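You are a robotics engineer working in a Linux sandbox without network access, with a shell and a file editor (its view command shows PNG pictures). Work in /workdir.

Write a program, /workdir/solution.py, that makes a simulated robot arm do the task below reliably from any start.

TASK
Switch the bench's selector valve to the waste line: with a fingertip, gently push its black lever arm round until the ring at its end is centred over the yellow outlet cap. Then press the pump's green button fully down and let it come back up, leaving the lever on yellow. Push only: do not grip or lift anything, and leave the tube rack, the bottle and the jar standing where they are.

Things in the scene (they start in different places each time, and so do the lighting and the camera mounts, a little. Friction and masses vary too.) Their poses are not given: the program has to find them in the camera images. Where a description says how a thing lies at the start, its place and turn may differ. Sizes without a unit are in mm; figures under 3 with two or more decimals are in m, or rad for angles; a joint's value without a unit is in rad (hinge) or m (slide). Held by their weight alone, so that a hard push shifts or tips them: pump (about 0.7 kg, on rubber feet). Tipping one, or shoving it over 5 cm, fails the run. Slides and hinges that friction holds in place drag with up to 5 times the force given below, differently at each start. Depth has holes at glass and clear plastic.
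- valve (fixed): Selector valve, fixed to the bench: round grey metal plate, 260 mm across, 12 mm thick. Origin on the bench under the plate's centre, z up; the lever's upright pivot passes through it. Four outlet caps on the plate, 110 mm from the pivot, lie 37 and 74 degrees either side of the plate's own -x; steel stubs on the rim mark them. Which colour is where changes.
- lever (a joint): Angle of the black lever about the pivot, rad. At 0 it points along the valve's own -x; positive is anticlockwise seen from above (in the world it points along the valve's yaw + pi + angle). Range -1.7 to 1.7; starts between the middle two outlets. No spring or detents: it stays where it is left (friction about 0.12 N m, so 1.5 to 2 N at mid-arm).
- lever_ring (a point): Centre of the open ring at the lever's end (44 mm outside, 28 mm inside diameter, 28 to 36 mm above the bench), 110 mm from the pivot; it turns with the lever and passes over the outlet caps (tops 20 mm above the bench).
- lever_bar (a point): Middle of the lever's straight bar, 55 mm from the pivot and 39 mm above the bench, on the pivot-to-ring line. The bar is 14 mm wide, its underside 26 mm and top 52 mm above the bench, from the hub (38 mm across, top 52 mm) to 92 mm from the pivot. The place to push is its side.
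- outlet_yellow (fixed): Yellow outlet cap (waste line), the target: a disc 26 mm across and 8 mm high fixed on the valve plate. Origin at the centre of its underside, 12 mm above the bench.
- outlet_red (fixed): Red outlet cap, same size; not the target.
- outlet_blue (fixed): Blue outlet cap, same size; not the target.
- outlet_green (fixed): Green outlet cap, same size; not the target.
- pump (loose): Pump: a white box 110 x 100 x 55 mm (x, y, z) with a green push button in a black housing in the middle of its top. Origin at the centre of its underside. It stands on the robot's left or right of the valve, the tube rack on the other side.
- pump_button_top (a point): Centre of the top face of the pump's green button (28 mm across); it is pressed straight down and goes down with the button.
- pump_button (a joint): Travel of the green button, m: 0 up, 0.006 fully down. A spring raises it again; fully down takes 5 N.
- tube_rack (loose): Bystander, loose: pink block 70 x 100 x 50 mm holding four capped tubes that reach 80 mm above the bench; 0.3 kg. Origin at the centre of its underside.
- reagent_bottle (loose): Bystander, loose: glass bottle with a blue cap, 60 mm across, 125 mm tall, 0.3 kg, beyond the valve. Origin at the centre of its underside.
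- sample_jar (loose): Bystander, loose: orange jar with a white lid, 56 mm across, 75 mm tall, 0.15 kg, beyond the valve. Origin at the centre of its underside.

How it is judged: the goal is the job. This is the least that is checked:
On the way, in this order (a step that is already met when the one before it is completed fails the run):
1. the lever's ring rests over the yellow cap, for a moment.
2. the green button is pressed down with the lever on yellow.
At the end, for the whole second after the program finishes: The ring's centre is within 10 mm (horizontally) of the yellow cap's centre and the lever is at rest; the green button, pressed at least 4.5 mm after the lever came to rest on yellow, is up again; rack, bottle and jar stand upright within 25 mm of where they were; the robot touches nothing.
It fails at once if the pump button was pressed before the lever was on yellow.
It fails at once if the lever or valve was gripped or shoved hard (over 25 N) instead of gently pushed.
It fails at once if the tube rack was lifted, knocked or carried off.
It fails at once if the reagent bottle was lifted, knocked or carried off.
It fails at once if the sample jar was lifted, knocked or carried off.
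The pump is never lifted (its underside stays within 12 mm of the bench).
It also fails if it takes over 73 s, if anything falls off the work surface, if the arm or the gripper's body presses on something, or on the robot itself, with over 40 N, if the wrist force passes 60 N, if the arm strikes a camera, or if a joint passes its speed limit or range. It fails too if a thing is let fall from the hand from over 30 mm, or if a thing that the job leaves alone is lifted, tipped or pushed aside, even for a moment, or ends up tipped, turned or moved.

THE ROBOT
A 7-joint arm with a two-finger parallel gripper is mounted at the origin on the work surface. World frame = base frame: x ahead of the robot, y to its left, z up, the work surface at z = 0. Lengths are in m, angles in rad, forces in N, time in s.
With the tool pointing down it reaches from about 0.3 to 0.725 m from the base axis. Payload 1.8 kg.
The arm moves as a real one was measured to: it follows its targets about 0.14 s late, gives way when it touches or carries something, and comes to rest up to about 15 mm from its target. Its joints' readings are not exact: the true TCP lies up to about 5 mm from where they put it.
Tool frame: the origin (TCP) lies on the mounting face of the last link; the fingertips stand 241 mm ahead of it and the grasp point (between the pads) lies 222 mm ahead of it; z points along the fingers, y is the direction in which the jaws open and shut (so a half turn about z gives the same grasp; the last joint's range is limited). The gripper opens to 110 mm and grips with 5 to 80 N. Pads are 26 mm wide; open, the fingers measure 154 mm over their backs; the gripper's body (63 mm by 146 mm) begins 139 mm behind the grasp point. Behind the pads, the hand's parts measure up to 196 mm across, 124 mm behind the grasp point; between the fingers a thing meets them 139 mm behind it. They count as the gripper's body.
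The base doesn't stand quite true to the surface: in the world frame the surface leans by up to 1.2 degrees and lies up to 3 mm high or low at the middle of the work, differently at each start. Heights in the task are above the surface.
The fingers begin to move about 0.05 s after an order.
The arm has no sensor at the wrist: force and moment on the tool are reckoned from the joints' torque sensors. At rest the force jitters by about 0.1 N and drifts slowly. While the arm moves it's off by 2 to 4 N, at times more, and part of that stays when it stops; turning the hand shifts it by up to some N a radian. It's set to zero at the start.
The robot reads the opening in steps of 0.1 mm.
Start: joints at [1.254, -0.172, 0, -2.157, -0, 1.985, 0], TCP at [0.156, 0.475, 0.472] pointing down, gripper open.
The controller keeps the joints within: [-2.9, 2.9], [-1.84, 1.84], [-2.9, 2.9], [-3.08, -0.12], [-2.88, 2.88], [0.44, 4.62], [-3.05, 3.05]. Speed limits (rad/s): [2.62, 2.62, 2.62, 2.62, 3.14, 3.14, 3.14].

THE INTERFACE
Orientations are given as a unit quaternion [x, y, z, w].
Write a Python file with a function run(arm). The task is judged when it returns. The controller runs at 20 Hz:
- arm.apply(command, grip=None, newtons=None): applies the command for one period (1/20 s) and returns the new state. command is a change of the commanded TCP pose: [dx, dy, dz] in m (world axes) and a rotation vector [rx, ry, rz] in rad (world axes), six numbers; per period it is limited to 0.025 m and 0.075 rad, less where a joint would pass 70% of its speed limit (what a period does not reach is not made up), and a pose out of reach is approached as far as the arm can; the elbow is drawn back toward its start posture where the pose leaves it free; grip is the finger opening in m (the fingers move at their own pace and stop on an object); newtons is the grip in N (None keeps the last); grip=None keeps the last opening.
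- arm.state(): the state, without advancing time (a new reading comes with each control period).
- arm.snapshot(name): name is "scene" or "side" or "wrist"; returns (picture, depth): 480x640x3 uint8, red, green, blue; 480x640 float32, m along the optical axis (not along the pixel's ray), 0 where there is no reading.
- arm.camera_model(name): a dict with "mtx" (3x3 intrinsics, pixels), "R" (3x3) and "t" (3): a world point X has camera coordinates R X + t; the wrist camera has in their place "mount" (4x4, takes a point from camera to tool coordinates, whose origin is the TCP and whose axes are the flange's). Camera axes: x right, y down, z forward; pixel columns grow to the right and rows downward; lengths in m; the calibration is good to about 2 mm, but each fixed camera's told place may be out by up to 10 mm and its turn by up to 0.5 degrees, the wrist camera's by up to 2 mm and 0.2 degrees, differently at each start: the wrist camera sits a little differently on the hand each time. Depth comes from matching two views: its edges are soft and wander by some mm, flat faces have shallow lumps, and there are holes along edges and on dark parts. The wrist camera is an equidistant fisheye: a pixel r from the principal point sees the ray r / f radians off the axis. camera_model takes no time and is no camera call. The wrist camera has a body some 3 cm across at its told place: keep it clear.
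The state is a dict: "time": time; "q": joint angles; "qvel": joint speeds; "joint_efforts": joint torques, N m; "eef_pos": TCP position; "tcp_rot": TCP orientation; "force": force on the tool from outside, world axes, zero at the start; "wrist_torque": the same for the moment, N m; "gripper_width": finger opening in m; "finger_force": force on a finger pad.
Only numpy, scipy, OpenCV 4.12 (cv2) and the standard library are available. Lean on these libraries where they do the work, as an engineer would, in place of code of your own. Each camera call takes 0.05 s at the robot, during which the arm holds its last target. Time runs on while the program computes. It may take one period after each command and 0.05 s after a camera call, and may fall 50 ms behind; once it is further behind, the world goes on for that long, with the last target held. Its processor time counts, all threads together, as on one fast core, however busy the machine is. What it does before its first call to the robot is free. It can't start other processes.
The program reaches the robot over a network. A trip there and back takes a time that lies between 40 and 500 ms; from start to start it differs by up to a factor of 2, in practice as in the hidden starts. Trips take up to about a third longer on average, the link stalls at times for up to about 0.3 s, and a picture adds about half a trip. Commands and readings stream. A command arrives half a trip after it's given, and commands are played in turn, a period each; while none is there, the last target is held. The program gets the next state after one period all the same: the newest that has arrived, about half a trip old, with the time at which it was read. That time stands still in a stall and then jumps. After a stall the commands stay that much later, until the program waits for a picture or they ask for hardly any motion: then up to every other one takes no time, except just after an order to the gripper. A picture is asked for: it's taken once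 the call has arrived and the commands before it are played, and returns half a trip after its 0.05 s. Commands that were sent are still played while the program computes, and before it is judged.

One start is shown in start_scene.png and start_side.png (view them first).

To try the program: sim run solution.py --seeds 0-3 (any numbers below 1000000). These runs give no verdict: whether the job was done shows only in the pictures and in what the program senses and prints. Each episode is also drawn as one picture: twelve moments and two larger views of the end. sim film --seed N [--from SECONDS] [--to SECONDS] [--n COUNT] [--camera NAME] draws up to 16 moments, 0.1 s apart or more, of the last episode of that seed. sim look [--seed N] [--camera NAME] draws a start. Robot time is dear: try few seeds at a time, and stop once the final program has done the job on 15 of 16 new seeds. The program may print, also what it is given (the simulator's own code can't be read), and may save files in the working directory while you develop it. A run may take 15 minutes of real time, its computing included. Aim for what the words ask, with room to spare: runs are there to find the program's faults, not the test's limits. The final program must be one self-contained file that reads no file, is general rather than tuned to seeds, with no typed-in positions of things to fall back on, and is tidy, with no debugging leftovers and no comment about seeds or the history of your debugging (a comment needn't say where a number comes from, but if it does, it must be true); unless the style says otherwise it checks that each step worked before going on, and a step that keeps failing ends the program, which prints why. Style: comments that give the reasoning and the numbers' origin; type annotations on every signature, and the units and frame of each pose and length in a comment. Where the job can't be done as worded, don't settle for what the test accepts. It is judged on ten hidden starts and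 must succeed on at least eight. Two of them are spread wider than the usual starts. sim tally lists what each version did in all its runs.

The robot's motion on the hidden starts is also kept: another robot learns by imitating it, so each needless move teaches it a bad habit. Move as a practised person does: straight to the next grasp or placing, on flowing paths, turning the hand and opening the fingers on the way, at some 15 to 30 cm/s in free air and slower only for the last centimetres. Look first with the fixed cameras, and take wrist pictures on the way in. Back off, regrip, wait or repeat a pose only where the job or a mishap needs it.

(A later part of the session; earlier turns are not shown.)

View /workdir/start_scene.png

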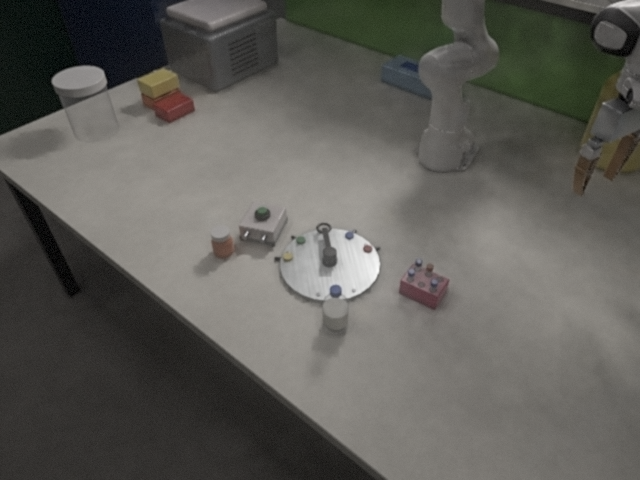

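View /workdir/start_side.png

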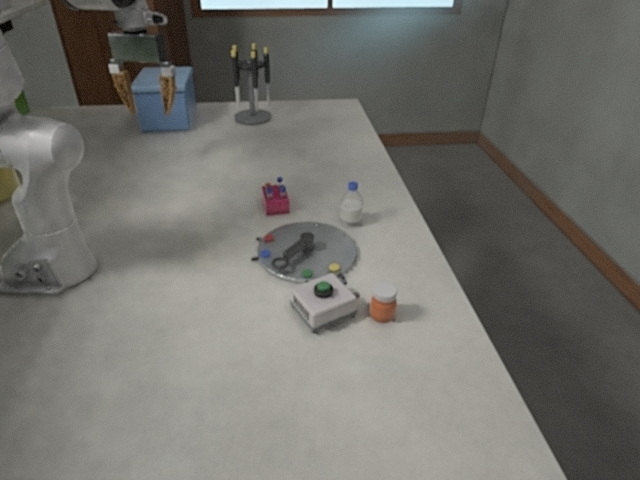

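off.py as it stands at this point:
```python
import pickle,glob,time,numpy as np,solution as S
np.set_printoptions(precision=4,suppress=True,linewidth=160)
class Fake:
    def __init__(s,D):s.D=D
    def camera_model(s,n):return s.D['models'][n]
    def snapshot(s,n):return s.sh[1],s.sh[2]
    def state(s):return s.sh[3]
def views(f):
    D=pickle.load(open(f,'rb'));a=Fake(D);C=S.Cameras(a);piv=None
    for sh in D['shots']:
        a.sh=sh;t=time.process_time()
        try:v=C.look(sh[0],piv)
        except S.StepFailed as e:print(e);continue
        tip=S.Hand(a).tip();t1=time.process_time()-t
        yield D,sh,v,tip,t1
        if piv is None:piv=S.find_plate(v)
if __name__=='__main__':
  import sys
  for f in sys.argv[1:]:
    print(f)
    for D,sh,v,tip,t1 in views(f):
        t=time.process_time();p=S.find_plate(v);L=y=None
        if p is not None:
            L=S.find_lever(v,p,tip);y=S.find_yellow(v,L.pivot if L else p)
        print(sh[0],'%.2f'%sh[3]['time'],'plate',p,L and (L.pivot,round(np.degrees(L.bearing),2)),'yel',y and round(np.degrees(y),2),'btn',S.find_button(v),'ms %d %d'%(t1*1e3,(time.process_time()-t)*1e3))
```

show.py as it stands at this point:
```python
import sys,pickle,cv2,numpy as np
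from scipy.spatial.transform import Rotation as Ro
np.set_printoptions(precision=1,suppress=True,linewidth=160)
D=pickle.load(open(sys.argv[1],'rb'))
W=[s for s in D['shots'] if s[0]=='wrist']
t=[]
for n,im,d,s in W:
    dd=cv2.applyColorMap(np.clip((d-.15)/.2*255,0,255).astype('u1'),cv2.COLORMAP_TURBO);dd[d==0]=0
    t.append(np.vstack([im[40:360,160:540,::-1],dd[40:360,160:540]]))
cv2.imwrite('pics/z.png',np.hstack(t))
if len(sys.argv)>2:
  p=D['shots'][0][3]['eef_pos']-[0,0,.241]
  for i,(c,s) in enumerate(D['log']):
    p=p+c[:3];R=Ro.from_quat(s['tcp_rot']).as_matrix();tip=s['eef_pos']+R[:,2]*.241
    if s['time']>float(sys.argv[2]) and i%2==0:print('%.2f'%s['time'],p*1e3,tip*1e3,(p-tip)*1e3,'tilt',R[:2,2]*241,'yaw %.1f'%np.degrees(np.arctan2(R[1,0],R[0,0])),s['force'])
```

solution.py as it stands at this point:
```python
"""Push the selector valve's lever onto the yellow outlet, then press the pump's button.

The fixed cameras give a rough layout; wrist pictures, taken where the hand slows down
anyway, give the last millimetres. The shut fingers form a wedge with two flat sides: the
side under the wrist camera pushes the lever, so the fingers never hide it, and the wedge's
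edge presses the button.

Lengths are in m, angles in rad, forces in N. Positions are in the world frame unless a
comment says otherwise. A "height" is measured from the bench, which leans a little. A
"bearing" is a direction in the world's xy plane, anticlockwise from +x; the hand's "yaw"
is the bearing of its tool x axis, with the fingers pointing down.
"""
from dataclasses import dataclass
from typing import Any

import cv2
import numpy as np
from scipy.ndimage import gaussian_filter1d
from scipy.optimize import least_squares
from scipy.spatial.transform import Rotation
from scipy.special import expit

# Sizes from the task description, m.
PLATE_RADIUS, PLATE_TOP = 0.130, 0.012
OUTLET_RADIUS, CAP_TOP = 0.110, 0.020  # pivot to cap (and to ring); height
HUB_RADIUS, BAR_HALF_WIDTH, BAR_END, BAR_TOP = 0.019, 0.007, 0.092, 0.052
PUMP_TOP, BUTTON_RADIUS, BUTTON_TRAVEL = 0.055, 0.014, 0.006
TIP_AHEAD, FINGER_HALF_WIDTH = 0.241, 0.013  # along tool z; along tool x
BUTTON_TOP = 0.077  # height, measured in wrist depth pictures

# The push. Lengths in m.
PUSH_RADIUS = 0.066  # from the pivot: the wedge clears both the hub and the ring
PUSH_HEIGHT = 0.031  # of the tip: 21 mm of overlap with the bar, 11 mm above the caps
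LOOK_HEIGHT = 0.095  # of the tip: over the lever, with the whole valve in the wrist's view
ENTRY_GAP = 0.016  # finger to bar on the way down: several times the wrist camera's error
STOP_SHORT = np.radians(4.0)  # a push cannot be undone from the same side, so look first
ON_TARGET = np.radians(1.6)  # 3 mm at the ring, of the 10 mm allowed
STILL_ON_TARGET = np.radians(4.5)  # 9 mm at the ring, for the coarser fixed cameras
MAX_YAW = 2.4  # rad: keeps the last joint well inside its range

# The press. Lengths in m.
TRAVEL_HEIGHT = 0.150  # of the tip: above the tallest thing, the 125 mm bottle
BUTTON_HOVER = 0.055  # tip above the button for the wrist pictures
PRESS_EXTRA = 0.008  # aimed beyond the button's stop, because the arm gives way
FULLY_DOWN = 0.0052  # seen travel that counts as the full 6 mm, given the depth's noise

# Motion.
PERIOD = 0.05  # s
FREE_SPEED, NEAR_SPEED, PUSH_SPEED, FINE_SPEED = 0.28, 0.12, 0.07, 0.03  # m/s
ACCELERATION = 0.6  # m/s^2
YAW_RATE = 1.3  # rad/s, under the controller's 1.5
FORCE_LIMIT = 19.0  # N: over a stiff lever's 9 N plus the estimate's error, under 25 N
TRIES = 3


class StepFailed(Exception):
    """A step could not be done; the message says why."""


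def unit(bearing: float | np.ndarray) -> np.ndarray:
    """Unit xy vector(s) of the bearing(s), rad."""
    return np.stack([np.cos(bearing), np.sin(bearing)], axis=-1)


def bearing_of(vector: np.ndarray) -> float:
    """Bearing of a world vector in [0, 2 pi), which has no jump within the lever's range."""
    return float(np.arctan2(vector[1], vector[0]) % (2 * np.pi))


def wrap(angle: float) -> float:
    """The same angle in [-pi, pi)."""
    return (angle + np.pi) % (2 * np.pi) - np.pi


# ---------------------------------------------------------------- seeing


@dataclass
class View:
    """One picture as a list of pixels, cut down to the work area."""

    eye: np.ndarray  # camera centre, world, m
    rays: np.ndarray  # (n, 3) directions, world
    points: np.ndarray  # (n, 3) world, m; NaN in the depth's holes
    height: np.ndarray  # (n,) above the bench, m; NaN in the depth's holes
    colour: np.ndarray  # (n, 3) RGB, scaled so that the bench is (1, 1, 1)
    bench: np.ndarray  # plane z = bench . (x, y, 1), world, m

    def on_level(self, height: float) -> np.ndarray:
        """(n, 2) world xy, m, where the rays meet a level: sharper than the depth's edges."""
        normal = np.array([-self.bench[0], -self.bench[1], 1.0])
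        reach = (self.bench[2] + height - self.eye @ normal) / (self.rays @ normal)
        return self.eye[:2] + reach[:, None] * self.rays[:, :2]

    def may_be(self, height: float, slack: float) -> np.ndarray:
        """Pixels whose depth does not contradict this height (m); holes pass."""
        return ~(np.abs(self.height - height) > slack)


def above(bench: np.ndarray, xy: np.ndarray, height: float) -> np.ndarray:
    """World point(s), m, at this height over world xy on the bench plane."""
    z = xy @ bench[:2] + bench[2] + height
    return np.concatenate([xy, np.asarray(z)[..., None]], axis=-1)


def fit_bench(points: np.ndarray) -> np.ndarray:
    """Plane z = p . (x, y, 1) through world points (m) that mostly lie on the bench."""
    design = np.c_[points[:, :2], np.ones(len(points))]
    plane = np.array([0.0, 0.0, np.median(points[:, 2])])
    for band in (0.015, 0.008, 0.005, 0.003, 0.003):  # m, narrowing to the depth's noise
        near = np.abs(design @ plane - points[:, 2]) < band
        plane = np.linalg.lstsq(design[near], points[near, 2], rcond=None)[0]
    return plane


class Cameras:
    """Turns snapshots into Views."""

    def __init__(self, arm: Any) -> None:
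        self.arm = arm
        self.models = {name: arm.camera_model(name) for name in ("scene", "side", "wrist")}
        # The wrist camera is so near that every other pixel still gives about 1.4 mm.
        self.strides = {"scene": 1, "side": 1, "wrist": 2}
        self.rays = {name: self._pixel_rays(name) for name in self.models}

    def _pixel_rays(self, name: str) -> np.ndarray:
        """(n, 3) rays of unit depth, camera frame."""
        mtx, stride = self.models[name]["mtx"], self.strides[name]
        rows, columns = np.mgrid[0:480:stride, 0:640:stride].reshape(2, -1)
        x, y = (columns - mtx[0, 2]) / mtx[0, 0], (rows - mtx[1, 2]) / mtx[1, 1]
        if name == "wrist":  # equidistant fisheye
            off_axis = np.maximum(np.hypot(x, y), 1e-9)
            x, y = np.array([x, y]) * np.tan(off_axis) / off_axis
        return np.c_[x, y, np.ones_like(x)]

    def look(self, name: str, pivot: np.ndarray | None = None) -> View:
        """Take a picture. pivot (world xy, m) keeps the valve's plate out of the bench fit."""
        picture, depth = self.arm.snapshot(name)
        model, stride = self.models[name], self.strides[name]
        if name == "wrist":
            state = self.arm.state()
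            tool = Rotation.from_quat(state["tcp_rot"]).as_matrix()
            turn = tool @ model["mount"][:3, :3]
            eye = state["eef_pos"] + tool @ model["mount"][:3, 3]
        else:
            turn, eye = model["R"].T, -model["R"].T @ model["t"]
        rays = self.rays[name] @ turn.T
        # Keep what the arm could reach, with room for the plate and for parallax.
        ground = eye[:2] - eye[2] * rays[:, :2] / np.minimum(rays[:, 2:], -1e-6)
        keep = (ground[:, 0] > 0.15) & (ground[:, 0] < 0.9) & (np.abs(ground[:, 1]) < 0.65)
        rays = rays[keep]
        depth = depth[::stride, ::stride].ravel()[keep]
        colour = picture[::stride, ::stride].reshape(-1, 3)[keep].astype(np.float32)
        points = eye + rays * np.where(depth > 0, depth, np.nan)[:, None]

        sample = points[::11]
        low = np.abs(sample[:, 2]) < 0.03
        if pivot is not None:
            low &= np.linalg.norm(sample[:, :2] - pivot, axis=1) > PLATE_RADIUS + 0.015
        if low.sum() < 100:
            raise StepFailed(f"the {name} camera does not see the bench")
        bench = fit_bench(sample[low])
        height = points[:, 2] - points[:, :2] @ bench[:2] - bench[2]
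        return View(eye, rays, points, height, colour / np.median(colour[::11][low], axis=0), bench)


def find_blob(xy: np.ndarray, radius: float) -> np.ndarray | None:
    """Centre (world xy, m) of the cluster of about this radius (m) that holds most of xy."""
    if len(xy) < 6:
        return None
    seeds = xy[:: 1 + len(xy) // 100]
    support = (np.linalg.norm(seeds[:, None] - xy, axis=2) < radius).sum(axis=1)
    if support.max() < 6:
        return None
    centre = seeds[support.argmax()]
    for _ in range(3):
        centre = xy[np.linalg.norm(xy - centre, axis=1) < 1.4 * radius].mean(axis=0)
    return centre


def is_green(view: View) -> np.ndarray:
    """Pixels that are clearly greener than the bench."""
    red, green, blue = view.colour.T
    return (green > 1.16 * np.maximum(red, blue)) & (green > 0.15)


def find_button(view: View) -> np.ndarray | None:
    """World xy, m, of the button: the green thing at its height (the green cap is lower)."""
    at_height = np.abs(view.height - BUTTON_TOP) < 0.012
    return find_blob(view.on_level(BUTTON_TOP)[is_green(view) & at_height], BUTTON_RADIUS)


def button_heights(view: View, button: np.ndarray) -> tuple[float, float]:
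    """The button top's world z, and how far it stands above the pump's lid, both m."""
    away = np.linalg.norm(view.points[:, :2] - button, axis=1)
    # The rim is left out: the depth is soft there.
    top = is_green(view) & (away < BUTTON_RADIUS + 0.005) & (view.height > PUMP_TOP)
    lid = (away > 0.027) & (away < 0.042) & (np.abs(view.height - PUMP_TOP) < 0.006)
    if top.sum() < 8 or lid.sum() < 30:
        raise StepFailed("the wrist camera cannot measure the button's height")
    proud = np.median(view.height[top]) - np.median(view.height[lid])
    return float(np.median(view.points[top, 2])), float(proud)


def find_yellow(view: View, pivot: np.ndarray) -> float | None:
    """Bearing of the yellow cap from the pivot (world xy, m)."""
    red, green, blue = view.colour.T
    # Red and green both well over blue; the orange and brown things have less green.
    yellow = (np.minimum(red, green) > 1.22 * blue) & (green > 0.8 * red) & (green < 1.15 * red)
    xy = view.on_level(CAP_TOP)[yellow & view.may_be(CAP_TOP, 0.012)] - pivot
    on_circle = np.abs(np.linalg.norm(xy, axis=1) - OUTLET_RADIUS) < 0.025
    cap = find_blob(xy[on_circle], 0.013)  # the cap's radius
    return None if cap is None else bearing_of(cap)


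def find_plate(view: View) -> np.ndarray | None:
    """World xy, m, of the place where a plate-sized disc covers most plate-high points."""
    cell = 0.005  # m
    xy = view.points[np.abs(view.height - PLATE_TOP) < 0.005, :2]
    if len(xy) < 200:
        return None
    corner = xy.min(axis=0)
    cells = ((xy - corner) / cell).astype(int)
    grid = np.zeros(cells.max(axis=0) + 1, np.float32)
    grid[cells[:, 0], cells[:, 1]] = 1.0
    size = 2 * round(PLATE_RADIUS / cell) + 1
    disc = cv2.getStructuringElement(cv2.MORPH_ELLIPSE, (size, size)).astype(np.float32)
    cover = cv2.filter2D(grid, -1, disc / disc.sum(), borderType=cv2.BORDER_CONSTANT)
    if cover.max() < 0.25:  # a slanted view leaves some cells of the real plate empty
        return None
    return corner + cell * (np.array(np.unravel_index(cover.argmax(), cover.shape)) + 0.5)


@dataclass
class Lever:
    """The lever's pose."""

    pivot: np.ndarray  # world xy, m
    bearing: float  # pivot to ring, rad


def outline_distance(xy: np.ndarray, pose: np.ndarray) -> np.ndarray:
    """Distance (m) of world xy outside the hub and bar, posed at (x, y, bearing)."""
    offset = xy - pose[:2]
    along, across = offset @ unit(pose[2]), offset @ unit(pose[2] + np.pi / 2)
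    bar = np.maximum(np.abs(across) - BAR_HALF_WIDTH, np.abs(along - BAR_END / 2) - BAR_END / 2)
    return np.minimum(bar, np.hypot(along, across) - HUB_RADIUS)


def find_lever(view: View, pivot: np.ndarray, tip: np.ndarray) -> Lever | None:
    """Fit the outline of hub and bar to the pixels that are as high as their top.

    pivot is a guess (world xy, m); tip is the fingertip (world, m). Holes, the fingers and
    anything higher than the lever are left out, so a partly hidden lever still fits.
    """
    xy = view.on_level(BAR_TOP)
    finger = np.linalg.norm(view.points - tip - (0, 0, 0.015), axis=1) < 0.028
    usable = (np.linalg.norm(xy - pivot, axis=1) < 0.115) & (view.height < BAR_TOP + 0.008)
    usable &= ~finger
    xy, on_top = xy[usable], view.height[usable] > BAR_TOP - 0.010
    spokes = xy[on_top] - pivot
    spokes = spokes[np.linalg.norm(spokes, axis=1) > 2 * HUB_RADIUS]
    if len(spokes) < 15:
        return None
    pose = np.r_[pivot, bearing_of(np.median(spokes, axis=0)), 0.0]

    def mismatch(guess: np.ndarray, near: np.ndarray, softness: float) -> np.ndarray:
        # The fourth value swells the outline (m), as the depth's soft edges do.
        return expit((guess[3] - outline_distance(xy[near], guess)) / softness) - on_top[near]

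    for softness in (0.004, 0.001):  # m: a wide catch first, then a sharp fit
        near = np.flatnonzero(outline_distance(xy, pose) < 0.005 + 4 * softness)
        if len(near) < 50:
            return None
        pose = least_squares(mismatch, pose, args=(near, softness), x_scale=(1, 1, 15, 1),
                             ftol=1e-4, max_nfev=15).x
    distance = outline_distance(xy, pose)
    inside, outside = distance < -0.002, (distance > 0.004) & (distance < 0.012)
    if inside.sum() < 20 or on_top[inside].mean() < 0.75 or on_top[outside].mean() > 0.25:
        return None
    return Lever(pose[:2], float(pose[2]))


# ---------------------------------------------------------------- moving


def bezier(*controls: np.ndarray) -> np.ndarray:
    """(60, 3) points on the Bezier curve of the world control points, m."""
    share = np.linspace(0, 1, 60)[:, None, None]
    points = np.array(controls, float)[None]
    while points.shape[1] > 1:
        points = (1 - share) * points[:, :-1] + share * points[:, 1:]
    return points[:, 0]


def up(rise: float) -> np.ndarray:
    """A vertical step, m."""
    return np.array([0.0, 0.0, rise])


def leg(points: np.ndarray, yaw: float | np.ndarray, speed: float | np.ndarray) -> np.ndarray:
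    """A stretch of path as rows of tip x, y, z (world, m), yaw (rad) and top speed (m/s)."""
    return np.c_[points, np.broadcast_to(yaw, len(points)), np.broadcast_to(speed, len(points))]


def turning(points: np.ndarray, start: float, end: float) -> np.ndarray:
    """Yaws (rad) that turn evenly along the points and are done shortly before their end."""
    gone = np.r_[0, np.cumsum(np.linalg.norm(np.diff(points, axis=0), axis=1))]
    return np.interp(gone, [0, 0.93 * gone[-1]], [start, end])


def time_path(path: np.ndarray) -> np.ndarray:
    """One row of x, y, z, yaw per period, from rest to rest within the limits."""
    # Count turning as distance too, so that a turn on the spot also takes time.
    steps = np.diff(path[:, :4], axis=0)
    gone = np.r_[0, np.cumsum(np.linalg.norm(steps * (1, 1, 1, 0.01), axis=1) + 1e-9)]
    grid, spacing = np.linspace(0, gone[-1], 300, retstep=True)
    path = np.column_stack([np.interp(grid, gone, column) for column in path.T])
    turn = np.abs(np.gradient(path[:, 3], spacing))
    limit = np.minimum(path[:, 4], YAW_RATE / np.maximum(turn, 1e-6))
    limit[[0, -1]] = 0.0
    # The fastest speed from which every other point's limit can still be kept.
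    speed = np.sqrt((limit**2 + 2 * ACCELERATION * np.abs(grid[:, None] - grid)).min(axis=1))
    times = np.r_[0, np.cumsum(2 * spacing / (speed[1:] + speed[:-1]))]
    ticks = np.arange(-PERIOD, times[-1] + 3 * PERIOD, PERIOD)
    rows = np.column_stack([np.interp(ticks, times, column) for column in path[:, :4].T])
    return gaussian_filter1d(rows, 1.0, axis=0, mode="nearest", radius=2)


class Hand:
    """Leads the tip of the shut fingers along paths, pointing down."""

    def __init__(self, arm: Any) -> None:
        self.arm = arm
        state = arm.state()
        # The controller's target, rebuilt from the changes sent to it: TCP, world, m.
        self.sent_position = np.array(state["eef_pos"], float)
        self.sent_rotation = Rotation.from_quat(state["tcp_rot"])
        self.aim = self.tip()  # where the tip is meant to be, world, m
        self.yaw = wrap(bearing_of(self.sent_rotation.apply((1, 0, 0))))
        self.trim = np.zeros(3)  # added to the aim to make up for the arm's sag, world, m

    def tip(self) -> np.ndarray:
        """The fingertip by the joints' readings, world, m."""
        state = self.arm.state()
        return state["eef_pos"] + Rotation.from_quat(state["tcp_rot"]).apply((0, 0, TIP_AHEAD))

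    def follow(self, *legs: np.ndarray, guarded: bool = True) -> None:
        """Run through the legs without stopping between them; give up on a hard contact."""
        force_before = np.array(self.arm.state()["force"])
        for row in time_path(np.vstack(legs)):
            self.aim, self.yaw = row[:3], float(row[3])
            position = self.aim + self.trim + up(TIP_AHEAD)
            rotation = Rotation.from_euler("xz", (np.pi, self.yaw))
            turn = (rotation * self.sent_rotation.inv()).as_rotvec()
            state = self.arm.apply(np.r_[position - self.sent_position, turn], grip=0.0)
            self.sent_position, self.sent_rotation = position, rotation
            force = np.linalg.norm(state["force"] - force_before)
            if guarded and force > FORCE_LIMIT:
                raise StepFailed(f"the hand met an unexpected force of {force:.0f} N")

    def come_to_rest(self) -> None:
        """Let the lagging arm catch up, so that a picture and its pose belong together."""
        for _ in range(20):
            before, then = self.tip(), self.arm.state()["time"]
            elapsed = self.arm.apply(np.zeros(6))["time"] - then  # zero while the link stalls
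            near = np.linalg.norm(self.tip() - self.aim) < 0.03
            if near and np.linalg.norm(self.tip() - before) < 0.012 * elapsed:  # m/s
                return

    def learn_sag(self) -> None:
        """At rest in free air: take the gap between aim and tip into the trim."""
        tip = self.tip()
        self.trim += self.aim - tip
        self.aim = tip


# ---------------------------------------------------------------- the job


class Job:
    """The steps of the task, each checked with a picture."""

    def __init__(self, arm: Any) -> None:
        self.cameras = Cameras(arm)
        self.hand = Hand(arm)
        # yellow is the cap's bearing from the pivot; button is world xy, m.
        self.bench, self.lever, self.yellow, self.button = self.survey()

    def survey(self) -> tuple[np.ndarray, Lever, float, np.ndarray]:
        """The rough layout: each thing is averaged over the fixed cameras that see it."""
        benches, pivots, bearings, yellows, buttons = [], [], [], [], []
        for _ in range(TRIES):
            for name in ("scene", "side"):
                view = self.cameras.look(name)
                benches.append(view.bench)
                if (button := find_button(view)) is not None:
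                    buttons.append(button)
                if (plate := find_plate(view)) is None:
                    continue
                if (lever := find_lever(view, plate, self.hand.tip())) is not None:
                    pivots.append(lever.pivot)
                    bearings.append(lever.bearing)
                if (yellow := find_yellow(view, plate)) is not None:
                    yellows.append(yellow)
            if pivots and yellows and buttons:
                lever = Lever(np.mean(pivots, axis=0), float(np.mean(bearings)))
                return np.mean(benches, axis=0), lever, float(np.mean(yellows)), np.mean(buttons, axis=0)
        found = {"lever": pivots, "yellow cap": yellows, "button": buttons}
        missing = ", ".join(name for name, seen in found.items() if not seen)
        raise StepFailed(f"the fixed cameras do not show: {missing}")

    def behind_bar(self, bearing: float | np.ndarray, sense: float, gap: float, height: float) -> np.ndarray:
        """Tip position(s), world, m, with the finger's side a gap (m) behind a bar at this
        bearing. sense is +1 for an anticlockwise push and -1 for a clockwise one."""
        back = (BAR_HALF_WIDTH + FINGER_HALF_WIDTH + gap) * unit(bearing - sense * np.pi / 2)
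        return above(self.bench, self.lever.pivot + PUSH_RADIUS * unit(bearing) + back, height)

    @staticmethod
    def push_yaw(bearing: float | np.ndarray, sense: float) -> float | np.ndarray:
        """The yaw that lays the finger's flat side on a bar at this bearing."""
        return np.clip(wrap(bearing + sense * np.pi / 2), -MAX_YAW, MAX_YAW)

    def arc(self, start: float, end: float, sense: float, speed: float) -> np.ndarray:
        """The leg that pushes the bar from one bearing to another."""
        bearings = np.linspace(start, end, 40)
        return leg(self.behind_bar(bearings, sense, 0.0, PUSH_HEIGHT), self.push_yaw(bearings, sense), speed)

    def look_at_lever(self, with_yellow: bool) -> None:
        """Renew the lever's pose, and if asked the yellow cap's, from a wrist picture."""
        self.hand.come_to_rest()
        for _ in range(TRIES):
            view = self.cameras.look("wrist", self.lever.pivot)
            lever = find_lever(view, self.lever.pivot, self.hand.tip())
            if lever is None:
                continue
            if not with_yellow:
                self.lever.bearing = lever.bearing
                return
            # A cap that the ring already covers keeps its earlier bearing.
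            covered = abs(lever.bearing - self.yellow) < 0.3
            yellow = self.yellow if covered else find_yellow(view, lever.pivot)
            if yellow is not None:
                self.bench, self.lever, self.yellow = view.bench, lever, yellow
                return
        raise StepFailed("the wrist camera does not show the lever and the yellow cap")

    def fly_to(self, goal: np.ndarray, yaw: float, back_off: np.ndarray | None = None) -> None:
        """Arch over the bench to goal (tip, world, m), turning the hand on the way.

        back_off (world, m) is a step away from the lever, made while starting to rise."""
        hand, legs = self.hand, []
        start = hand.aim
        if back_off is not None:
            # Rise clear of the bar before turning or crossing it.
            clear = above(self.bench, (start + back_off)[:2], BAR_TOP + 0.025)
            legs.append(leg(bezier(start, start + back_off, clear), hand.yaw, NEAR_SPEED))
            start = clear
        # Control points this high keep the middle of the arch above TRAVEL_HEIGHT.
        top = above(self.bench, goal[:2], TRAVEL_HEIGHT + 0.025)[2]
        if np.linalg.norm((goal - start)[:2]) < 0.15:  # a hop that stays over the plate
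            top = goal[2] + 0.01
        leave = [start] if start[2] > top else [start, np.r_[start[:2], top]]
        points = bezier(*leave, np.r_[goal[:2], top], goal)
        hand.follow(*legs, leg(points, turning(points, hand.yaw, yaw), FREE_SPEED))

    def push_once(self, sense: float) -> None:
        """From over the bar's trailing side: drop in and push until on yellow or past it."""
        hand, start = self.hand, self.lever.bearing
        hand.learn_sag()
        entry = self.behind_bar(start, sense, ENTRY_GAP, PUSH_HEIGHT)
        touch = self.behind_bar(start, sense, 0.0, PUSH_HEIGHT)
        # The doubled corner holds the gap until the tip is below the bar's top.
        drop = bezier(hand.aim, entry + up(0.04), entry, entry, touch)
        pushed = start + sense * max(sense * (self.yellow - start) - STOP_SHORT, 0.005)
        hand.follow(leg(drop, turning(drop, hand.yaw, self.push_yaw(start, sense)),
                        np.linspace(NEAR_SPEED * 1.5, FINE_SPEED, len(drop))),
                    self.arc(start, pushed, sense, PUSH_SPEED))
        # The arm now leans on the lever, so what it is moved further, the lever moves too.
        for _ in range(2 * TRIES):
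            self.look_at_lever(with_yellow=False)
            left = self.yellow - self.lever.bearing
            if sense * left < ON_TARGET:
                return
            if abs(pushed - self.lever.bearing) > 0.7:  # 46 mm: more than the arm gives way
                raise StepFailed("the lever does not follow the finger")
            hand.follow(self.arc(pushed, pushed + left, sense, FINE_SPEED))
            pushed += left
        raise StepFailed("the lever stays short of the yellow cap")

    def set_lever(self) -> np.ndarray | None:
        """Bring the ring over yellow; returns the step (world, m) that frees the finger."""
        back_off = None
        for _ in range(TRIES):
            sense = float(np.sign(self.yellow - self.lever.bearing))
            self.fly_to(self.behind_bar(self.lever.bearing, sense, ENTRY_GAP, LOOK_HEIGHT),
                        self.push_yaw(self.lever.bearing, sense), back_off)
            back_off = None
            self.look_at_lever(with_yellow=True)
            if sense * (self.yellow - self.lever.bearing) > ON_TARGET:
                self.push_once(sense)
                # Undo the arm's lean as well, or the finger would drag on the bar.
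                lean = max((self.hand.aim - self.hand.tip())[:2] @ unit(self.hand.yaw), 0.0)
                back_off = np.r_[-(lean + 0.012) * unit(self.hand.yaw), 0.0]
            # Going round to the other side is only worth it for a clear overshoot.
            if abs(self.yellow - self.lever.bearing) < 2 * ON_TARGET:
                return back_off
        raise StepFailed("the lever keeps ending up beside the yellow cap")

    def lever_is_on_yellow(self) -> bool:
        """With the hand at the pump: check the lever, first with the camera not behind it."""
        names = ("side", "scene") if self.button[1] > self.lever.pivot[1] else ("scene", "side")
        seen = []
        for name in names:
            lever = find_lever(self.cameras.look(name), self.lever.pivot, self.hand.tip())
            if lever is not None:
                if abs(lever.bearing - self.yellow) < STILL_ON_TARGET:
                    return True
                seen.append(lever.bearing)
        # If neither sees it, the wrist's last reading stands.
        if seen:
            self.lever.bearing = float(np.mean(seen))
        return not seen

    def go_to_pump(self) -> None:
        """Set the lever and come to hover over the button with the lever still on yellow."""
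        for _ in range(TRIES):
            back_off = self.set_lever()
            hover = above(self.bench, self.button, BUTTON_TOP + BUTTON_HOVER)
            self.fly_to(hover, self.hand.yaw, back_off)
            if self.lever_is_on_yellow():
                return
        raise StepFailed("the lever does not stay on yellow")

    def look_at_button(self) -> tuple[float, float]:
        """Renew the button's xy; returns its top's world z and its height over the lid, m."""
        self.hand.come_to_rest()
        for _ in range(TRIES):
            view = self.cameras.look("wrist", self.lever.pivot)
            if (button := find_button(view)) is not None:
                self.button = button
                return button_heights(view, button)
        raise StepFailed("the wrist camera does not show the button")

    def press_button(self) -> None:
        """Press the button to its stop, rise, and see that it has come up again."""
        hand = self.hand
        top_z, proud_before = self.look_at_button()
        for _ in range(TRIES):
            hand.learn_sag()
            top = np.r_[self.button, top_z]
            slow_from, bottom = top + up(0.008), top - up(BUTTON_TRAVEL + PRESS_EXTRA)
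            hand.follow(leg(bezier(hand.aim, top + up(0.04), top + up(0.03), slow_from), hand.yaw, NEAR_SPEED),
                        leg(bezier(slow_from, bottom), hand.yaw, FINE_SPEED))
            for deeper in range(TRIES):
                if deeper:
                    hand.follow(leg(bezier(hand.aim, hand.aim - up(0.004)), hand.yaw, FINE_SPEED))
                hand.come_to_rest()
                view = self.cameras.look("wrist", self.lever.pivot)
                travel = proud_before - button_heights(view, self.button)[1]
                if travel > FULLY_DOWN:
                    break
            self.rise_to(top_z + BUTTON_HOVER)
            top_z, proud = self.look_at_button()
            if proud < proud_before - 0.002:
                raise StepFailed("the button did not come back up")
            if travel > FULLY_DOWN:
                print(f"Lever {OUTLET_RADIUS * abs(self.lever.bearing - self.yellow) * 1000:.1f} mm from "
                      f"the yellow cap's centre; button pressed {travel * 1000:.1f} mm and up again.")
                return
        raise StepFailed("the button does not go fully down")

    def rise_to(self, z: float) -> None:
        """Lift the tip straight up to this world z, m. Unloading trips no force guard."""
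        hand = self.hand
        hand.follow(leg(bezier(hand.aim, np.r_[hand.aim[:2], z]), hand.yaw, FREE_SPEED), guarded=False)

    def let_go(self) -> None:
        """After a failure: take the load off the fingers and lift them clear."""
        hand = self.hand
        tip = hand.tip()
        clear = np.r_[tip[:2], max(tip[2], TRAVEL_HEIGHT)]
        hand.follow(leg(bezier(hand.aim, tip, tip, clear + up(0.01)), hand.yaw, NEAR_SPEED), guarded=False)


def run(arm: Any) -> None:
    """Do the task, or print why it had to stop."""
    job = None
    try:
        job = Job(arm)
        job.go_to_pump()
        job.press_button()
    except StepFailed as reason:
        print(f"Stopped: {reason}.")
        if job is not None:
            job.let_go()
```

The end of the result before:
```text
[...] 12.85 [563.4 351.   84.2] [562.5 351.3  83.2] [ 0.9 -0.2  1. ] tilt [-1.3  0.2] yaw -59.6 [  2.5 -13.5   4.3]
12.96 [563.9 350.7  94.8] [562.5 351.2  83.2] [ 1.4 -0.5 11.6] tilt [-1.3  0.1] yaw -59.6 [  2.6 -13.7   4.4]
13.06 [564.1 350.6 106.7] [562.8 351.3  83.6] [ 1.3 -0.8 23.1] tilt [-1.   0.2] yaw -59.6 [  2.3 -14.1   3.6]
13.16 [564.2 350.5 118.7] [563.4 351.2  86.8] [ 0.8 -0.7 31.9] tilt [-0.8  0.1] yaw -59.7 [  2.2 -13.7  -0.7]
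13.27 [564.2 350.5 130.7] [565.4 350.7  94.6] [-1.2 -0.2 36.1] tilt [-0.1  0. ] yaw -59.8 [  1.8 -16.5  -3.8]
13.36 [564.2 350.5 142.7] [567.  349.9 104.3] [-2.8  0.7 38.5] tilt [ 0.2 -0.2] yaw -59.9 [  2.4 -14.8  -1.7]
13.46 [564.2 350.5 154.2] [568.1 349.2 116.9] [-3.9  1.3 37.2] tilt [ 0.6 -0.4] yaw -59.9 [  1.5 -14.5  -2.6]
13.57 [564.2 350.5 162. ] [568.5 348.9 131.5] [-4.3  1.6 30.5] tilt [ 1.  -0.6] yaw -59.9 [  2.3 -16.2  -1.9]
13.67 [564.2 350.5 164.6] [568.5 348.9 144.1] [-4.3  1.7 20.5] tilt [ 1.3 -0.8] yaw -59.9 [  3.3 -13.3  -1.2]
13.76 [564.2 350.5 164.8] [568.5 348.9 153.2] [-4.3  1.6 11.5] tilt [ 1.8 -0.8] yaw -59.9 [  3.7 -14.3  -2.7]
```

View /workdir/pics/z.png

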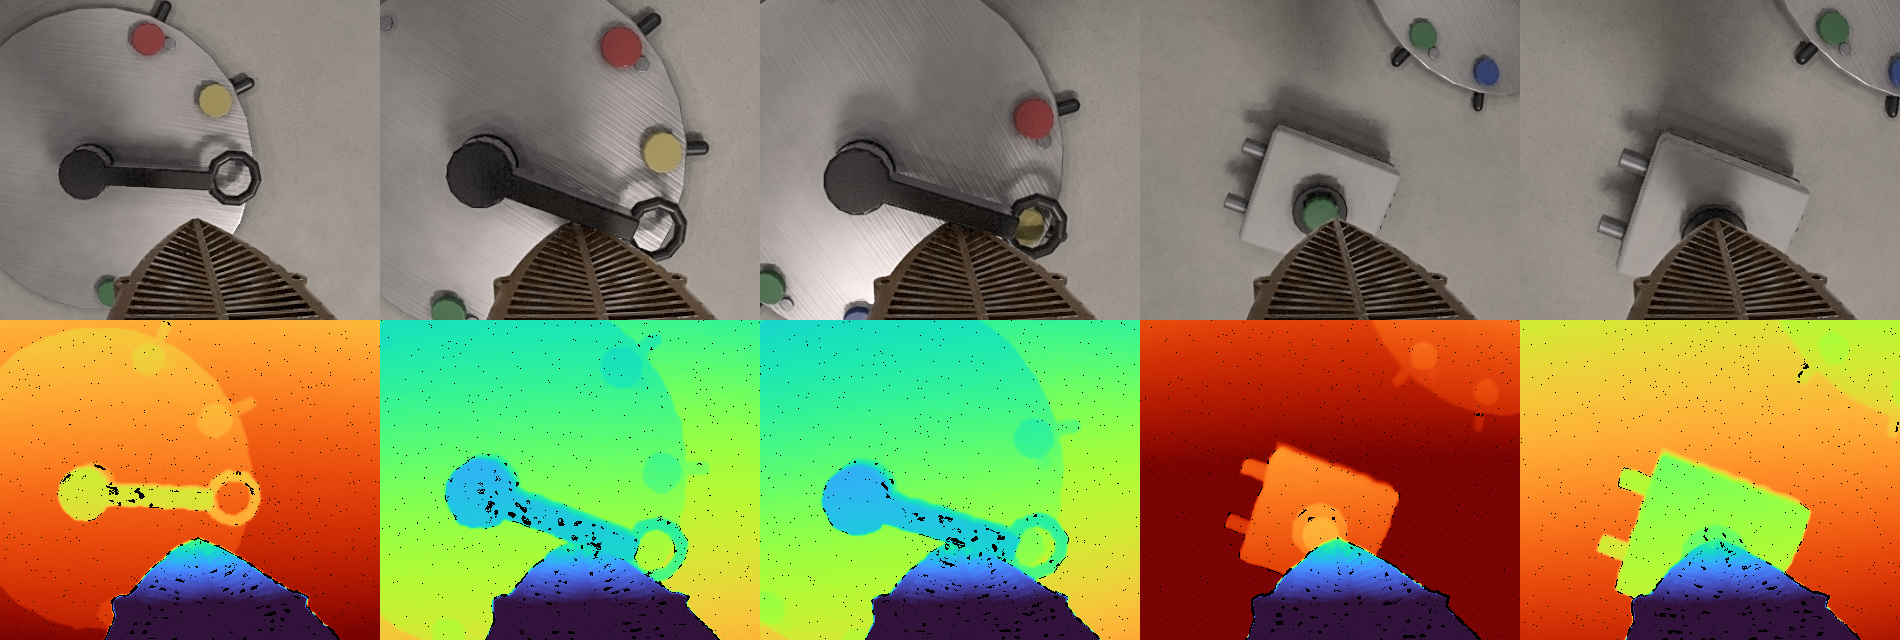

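```bash
cd /workdir; cat > ov.py <<'E'
# top-down rectified overlays: ring (at its top, 36 mm) and yellow cap as the program believes them
import sys,cv2,numpy as np,solution as S
from off import *
from scipy.spatial.transform import Rotation as Ro
def rect(D,sh,v,c,h,half=.035,n=240):
    m=D['models']['wrist'];s=sh[3];g=np.linspace(-half,half,n);X,Y=np.meshgrid(g,g)
    P=S.above(v.bench,np.dstack([c[0]-Y,c[1]-X]),h)
    P=(P-s['eef_pos'])@Ro.from_quat(s['tcp_rot']).as_matrix();P=(P-m['mount'][:3,3])@m['mount'][:3,:3]
    r=np.hypot(P[...,0],P[...,1]);k=np.arctan2(r,P[...,2])/r*m['mtx'][0,0]
    im=cv2.remap(sh[1][...,::-1].copy(),(P[...,0]*k+m['mtx'][0,2]).astype('f4'),(P[...,1]*k+m['mtx'][1,2]).astype('f4'),cv2.INTER_CUBIC)
    return (255*(im/255.)**.6).astype('u1')
def circ(im,r,col):cv2.circle(im,(1912,1912),int(r/.07*239*16),col,1,cv2.LINE_AA,4)
cols=[]
for f in sys.argv[1:]:
    y0=None;ws=[]
    for D,sh,v,tip,_ in views(f):
        if sh[0]!='wrist':
            if y0 is None: piv=S.find_plate(v)
            continue
        if np.linalg.norm(tip[:2]-piv)>.13:continue
        L=S.find_lever(v,piv,tip);piv=L.pivot
        if y0 is None:y0=S.find_yellow(v,piv)
        ws.append((D,sh,v,L))
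    D,sh,v,L=ws[-1]
    a=rect(D,sh,v,L.pivot+.11*S.unit(L.bearing),.034);circ(a,.022,(0,255,0));circ(a,.014,(0,255,0))
    b=rect(D,sh,v,L.pivot+.11*S.unit(y0),.020);circ(b,.013,(255,0,255))
    c=rect(D,sh,v,L.pivot,.052);circ(c,.019,(0,255,0))
    cv2.putText(b,'%.1f mm'%((L.bearing-y0)*110),(4,16),0,.55,(0,0,255),2)
    cols.append(np.vstack([a,b,c]))
    t=np.array([s['time'] for c,s in D['log']]);d=np.diff(t);print(f,'stale',''.join('x' if x<.005 else '.' for x in d).replace('.',' ').split(),len(d))
cv2.imwrite('pics/z.png',np.hstack(cols))
E
python3 ov.py data/run_*; python3 show.py data/run_21730360.pkl 11.7 >/tmp/l; head -16 /tmp/l;python3 ov.py data/run_* >/dev/null
```

View /workdir/pics/z.png

```text
data/run_21730360.pkl stale [] 246
data/run_21730502.pkl stale ['x'] 242
11.76 [ 655.1 -206.5   90.4] [ 655.2 -203.1  110. ] [ -0.1  -3.4 -19.6] tilt [-0.5  0.2] yaw 18.6 [-4.2  0.9  0.2]
11.86 [ 655.1 -206.5   87.3] [ 655.1 -202.8   98.2] [  0.   -3.6 -10.9] tilt [-1.   0.5] yaw 18.6 [-3.7 -1.2  0.5]
11.96 [ 655.1 -206.5   84.3] [ 654.9 -202.6   89.1] [ 0.2 -3.9 -4.8] tilt [-1.6  0.9] yaw 18.6 [-3.5  0.2  1.6]
12.05 [ 655.1 -206.5   81.3] [ 655.  -202.4   84.3] [ 0.1 -4.1 -3. ] tilt [-1.7  1.2] yaw 18.6 [-4.2 -1.3  1.7]
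12.17 [ 655.1 -206.5   78.3] [ 655.4 -202.3   81.8] [-0.3 -4.1 -3.5] tilt [-1.5  1.4] yaw 18.7 [-3.7 -0.4  0.8]
12.26 [ 655.1 -206.5   75.3] [ 655.5 -202.4   80.7] [-0.4 -4.1 -5.4] tilt [-1.3  1.5] yaw 18.7 [-4.7 -0.2  1.8]
12.36 [ 655.1 -206.5   72.3] [ 655.6 -202.4   79.3] [-0.5 -4.1 -7. ] tilt [-1.   1.5] yaw 18.8 [-5.  -0.7  3.6]
12.46 [ 655.1 -206.5   69.9] [ 655.6 -202.4   78.3] [-0.5 -4.1 -8.3] tilt [-0.8  1.5] yaw 18.8 [-5.5 -0.2  5.6]
12.56 [ 655.1 -206.5   69.4] [ 655.5 -202.4   77.2] [-0.4 -4.1 -7.8] tilt [-0.6  1.5] yaw 18.9 [-5.2  0.1  6.3]
12.66 [ 655.1 -206.5   69.4] [ 655.5 -202.4   76.2] [-0.4 -4.1 -6.8] tilt [-0.5  1.6] yaw 19.0 [-6.1  1.7  6.9]
12.92 [ 655.2 -206.4   69.7] [ 655.5 -202.4   75.7] [-0.3 -4.  -6. ] tilt [-0.5  1.7] yaw 19.1 [-6.   1.3  6.6]
13.02 [ 655.7 -205.6   72.9] [ 655.5 -202.4   75.7] [ 0.2 -3.3 -2.8] tilt [-0.5  1.7] yaw 19.1 [-5.9  0.7  6.9]
13.12 [ 656.6 -204.4   81.4] [ 655.5 -202.3   75.6] [ 1.1 -2.1  5.8] tilt [-0.6  1.6] yaw 19.2 [-5.8  0.6  6.5]
13.22 [ 657.  -203.8   93. ] [ 655.7 -202.3   75.8] [ 1.3 -1.5 17.2] tilt [-0.5  1.4] yaw 19.3 [-7.1  0.3  6.2]
13.31 [ 657.1 -203.6  105. ] [ 656.  -202.3   77.9] [ 1.2 -1.4 27.1] tilt [-0.5  1. ] yaw 19.4 [-6.2  0.7  2.2]
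13.42 [ 657.2 -203.6  117. ] [ 657.3 -201.7   84.4] [-0.1 -1.9 32.6] tilt [-0.1  0.9] yaw 19.4 [-4.9 -0.  -0.9]
```

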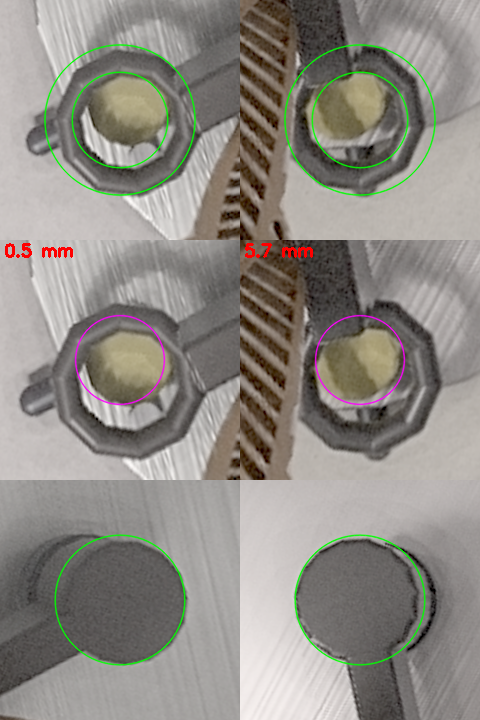

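```bash
cd /workdir; cat > ed.py <<'E'
s=open('solution.py').read()
def rep(a,b):
    global s
    assert s.count(a)==1,a
    s=s.replace(a,b)
def between(a,b,new):
    global s
    i=s.index(a);j=s.index(b,i) if b else len(s);s=s[:i]+new+s[j:]
rep("from dataclasses","from collections import deque\nfrom dataclasses")
between("# The push. Lengths","class StepFailed",'''# The push. Lengths in m.
PUSH_RADIUS = 0.070  # from the pivot: the wedge clears both the hub and the ring
PUSH_HEIGHT = 0.031  # of the tip: 21 mm of overlap with the bar, 11 mm above the caps
LOOK_HEIGHT = 0.095  # of the tip: over the lever, with the whole valve in the wrist's view
ENTRY_GAP = 0.016  # finger to bar on the way down: several times the wrist camera's error
PUSH_GAIN = 1.4  # 1/s, speed per distance left: gain x delay <= 1/e cannot overshoot
COAST = 0.002  # what the lagging arm still travels once the creep stops
MAX_LEAN = 0.055  # aim ahead of the tip: about 20 N, as the arm gives some 2 mm per N
ON_TARGET = np.radians(1.8)  # 3.5 mm at the ring, of the 10 mm allowed
UNDISTURBED = np.radians(7.0)  # the fixed cameras were seen to misread the lever by 3 deg
MAX_YAW = 2.4  # rad: keeps the last joint well inside its range

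# The press. Lengths in m.
TRAVEL_HEIGHT = 0.150  # of the tip: above the tallest thing, the 125 mm bottle
BUTTON_HOVER = 0.060  # tip above the button for the wrist pictures
BUTTON_STANDOFF = 0.018  # tip behind the button, so that the fingers do not hide it
PRESS_EXTRA = 0.012  # aimed beyond the button's stop: the arm gives some 1 mm per N
PRESS_FORCE = 9.0  # N: the button's 5 N plus the force estimate's 4 N of error

# Motion.
PERIOD = 0.05  # s
ARM_LAG = 0.2  # s from a command to the reading that shows it, measured
FREE_SPEED, NEAR_SPEED = 0.28, 0.15  # m/s
PUSH_SPEED, PRESS_SPEED, CREEP_SPEED = 0.08, 0.035, 0.007  # m/s
ACCELERATION = 0.6  # m/s^2
YAW_RATE = 1.3  # rad/s, under the controller's 1.5
# The force estimate drifts as the hand turns, so only a quick rise means a collision.
FORCE_JUMP, JUMP_PERIODS = 19.0, 12  # N: over a stiff lever's 10 N plus noise, under 25 N
TRIES = 3


''')
between("    def follow(","    def learn_sag",'''    def step(self, aim: np.ndarray, yaw: float, guarded: bool = True) -> None:
        """Aim the tip (world, m) and the yaw (rad) for one period; give up on a collision."""
        self.aim, self.yaw = aim, float(yaw)
        position = aim + self.trim + up(TIP_AHEAD)
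        rotation = Rotation.from_euler("xz", (np.pi, yaw))
        turn = (rotation * self.sent_rotation.inv()).as_rotvec()
        state = self.arm.apply(np.r_[position - self.sent_position, turn], grip=0.0)
        self.sent_position, self.sent_rotation = position, rotation
        if not guarded:
            self.forces.clear()
        self.forces.append(np.array(state["force"]))
        jump = np.linalg.norm(self.forces[-1] - self.forces[0])
        if jump > FORCE_JUMP:
            raise StepFailed(f"the hand met an unexpected force of {jump:.0f} N")

    def follow(self, *legs: np.ndarray, guarded: bool = True) -> None:
        """Run through the legs without stopping between them."""
        for row in time_path(np.vstack(legs)):
            self.step(row[:3], row[3], guarded)

    def wait(self) -> float:
        """Hold the aim for a period; returns how far the readings' time moved on, s."""
        then = self.arm.state()["time"]
        self.step(self.aim, self.yaw)
        return self.arm.state()["time"] - then

    def slow_to(self, speed: float) -> None:
        """Let the lagging arm catch up until the tip is slower than this, m/s."""
        for _ in range(20):
            before = self.tip()
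            elapsed = self.wait()  # zero while the link stalls
            if np.linalg.norm(self.tip() - before) < speed * elapsed:
                return

''')
rep('''sag, world, m
''','''sag, world, m
        self.forces: deque[np.ndarray] = deque(maxlen=JUMP_PERIODS)  # the latest, world, N
''')
between("    def arc(","    def look_at_lever",'''    def bar_bearing_by_touch(self, sense: float) -> float:
        """The bearing of a bar that lies against the finger's side, from the joints' readings."""
        spoke = self.hand.tip()[:2] - self.lever.pivot
        lead = np.arcsin(min((BAR_HALF_WIDTH + FINGER_HALF_WIDTH) / np.linalg.norm(spoke), 1.0))
        return bearing_of(spoke) + sense * lead

''')
rep('''cap's, from a wrist picture."""
        self.hand.come_to_rest()
''','''cap's, from a wrist picture."""
''')
between("    def push_once","    def set_lever",'''    def drive_bar(self, sense: float, goal: float, driven: float, bar: float) -> tuple[float, float]:
        """Push until the bearing by touch reaches goal; returns the new driven and bar.

        The arm gives way by up to some 25 mm, so the aim has to run ahead of the bar by an
        unknown amount. driven is the bearing the aim has got to; bar is the bearing at
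        which the bar is expected. The hand stays square to the bar and leans along its
        tangent. All bearings in rad.
        """
        hand, speed = self.hand, 0.0
        for _ in range(round(10.0 / PERIOD)):  # a push takes 2 to 3 s
            touch = self.bar_bearing_by_touch(sense)
            left = sense * (goal - touch) * PUSH_RADIUS  # m
            if left < COAST:
                return driven, bar
            if sense * (driven - touch) * PUSH_RADIUS - speed * ARM_LAG > MAX_LEAN:
                break
            speed = min(max(PUSH_GAIN * left, CREEP_SPEED), PUSH_SPEED, speed + ACCELERATION * PERIOD)
            advance = speed * PERIOD / PUSH_RADIUS
            driven += sense * advance
            expected = touch + sense * speed * ARM_LAG / PUSH_RADIUS
            bar += sense * float(np.clip(sense * (expected - bar), 0.0, 1.1 * advance))
            lean = sense * (driven - bar) * PUSH_RADIUS  # m
            then = hand.arm.state()["time"]
            hand.step(self.behind_bar(bar, sense, -lean, PUSH_HEIGHT), self.push_yaw(bar, sense))
            if hand.arm.state()["time"] == then and hand.wait() == 0.0:
                # The link has stalled. Do not push blind; once it is back, idle for twice
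                # as long again, which lets the delayed commands drain.
                stalled = 2
                while hand.wait() == 0.0:
                    stalled += 1
                for _ in range(2 * stalled):
                    hand.wait()
                speed = 0.0
        raise StepFailed("the lever does not give way to a gentle push")

    def push_lever(self, sense: float) -> None:
        """From over the bar's trailing side: drop in and push until on yellow or past it."""
        hand, bar = self.hand, self.lever.bearing
        hand.learn_sag()
        entry = self.behind_bar(bar, sense, ENTRY_GAP, PUSH_HEIGHT)
        drop = bezier(hand.aim, entry + up(0.04), entry)
        hand.follow(leg(drop, turning(drop, hand.yaw, self.push_yaw(bar, sense)), NEAR_SPEED))
        driven = bar - sense * ENTRY_GAP / PUSH_RADIUS
        # Aim a hair short: too little is made up with a nudge, too much needs the other side.
        goal = self.yellow - sense * ON_TARGET / 4
        for _ in range(2 * TRIES):
            driven, bar = self.drive_bar(sense, goal, driven, bar)
            hand.slow_to(CREEP_SPEED)
            self.look_at_lever(with_yellow=False)
            left = self.yellow - self.lever.bearing
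            if sense * left < ON_TARGET:
                return
            touch = self.bar_bearing_by_touch(sense)
            if abs(touch - self.lever.bearing) > 0.25:  # rad: far beyond any calibration error
                raise StepFailed("the lever does not follow the finger")
            goal = touch + left
        raise StepFailed("the lever stays short of the yellow cap")

''')
rep('''            back_off = None
            self.look''','''            back_off = None
            self.hand.slow_to(0.04)  # m/s: picture and pose then agree to about 1 mm
            self.look''')
rep("self.push_once(","self.push_lever(")
rep("< STILL_ON_TARGET","< UNDISTURBED")
rep('''            hover = above(self.bench, self.button, BUTTON_TOP + BUTTON_HOVER)
            self.fly_to(hover, self.hand.yaw, back_off)''','''            behind = self.button - BUTTON_STANDOFF * unit(self.hand.yaw)
            self.fly_to(above(self.bench, behind, BUTTON_TOP + BUTTON_HOVER), self.hand.yaw, back_off)''')
rep('''over the lid, m."""
        self.hand.come_to_rest()
''','''over the lid, m."""
''')
between("    def press_button","    def let_go",'''    def press_once(self, top_z: float) -> bool:
        """Press on the button, whose top is at this world z (m); True if it met its stop.

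        The fingers hide the button meanwhile, so the stop is known by feel: more force than
        the spring can give, at about the depth of the button's travel."""
        hand = self.hand
        hand.learn_sag()
        unloaded = hand.arm.state()["force"][2]
        top = np.r_[self.button, top_z]
        slow_from, bottom = top + up(0.008), top - up(BUTTON_TRAVEL + PRESS_EXTRA)
        hand.follow(leg(bezier(hand.aim, top + up(0.045), top + up(0.03), slow_from), hand.yaw, NEAR_SPEED),
                    leg(bezier(slow_from, bottom), hand.yaw, PRESS_SPEED))
        loads: deque[float] = deque([0.0], maxlen=4)  # N; 0.2 s of them, against the noise
        for period in range(50):
            loads.append(hand.arm.state()["force"][2] - unloaded)
            if np.mean(loads) > PRESS_FORCE:
                break
            # Once the arm has caught up, lean in further, by 14 mm at most.
            deeper = CREEP_SPEED * PERIOD if 5 <= period < 45 else 0.0
            hand.step(hand.aim - up(deeper), hand.yaw)
        depth = top_z - hand.tip()[2]
        print(f"Pressed with {np.mean(loads):.0f} N, {depth * 1000:.1f} mm below the button's top as seen.")
        # Deeper than this, the tip has missed and stands on the housing, 10 mm down.
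        return np.mean(loads) > PRESS_FORCE and 0.0 < depth < BUTTON_TRAVEL + 0.004

    def press_button(self) -> None:
        """Press the button to its stop, rise, and see that it has come up again."""
        hand = self.hand
        top_z, proud_before = self.look_at_button()
        for _ in range(TRIES):
            pressed = self.press_once(top_z)
            rise = bezier(hand.aim, np.r_[hand.aim[:2], top_z + BUTTON_HOVER])
            hand.follow(leg(rise, hand.yaw, FREE_SPEED), guarded=False)  # unloading is no collision
            hand.slow_to(0.04)  # m/s
            top_z, proud = self.look_at_button()
            if proud < proud_before - BUTTON_TRAVEL / 2:
                raise StepFailed("the button did not come back up")
            if pressed:
                return
        raise StepFailed("the button does not go fully down")

''')
rep('''        job.press_button()
''','''        job.press_button()
        miss = OUTLET_RADIUS * abs(job.lever.bearing - job.yellow)
        print(f"Done: the ring is {miss * 1000:.1f} mm from the yellow cap's centre and the button is up again.")
''')
open('solution.py','w').write(s)
E
python3 ed.py; mkdir -p old; mv data/run_* old; cat solution.py rec.txt > dev.py; sim run dev.py --seeds 0-2
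```

```text
seed 0: ran (16.85 s, 0.23 s of it while the program computed)
  peaks (forces smoothed over 0.04 s; joint_speed as a share of its limit): {'wrist_N': 10.54, 'joint_speed': 0.31}
  printed:
    0.53 survey piv [0.5231 0.0727] lever 159.7 yellow 192.3 btn [0.5534 0.3451] tip [0.1564 0.4751 0.2313] aim-tip [ 0. -0. -0.]
    4.01 look_at_lever piv [0.5285 0.0737] lever 158.37 yellow 189.30 tip [0.4645 0.1282 0.0986] aim-tip [5.5 2.6 3.8]
    7.33 look_at_lever piv [0.5285 0.0737] lever 185.96 yellow 189.30 tip [0.4654 0.0841 0.0348] aim-tip [ -5.7 -26.1   1.4]
    8.16 look_at_lever piv [0.5285 0.0737] lever 189.18 yellow 189.30 tip [0.4648 0.0804 0.0347] aim-tip [ -4.2 -25.9   1.4]
    10.78 look_at_button (array([0.5601, 0.3539]), array([0.0872, 0.0217])) tip [0.5533 0.3664 0.1464] aim-tip [-2.6 -3.5  2. ]
    Pressed with 9 N, 7.0 mm below the button's top as seen.
    15.51 look_at_button (array([0.5593, 0.3507]), array([0.0858, 0.0215])) tip [0.5672 0.3508 0.1498] aim-tip [-7.1  3.1 -2.6]
    Done: the ring is 0.2 mm from the yellow cap's centre and the button is up again.
    data/run_21757466.pkl
seed 1: ran (15.53 s, 0.33 s of it while the program computed)
  peaks (forces smoothed over 0.04 s; joint_speed as a share of its limit): {'wrist_N': 9.22, 'joint_speed': 0.4}
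  printed:
    0.58 survey piv [0.5543 0.0981] lever 193.0 yellow 118.7 btn [ 0.6512 -0.2102] tip [0.1564 0.4751 0.2313] aim-tip [0. 0. 0.]
    3.64 look_at_lever piv [0.5508 0.1009] lever 192.37 yellow 117.97 tip [0.4881 0.0468 0.086 ] aim-tip [6.1 0.5 3.2]
    7.25 look_at_lever piv [0.5508 0.1009] lever 117.22 yellow 117.97 tip [0.5043 0.1474 0.0335] aim-tip [10.3 13.4  1.8]
    10.11 look_at_button (array([ 0.6491, -0.208 ]), array([0.08  , 0.0217])) tip [ 0.6387 -0.2196  0.1356] aim-tip [-2.6 -0.3  2.2]
    Pressed with 9 N, 6.9 mm below the button's top as seen.
    14.20 look_at_button (array([ 0.6515, -0.2044]), array([0.0789, 0.0215])) tip [ 0.6557 -0.2044  0.1425] aim-tip [-6.6 -3.6 -2.5]
    Done: the ring is 1.5 mm from the yellow cap's centre and the button is up again.
    data/run_21757075.pkl
seed 2: ran (14.2 s, 0.15 s of it while the program computed)
  peaks (forces smoothed over 0.04 s; joint_speed as a share of its limit): {'wrist_N': 11.46, 'joint_speed': 0.3}
  printed:
    0.44 survey piv [ 0.5941 -0.035 ] lever 155.6 yellow 106.6 btn [0.5042 0.259 ] tip [0.1564 0.4751 0.2313] aim-tip [-0.  0.  0.]
    3.82 look_at_lever piv [ 0.5978 -0.0428] lever 155.90 yellow 105.08 tip [ 0.5096 -0.0386  0.0833] aim-tip [ 5.9 -0.2  3.6]
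    7.15 look_at_lever piv [ 0.5978 -0.0428] lever 102.89 yellow 105.08 tip [0.5615 0.0177 0.0347] aim-tip [15.9  6.5 -2.2]
    9.58 look_at_button (array([0.5037, 0.2592]), array([0.0803, 0.0216])) tip [0.4862 0.253  0.1422] aim-tip [ 1.   0.1 -0.4]
    Pressed with 10 N, 4.6 mm below the button's top as seen.
    12.87 look_at_button (array([0.5079, 0.2635]), array([0.08  , 0.0214])) tip [0.513  0.2608 0.1397] aim-tip [-9.3 -1.6  0.6]
    Done: the ring is 4.2 mm from the yellow cap's centre and the button is up again.
    data/run_21757480.pkl
seed 0 drawn, picture: /workdir/pics/film_7_0.png
seed 1 drawn, picture: /workdir/pics/film_7_1.png
seed 2 drawn, picture: /workdir/pics/film_7_2.png
3 run
```

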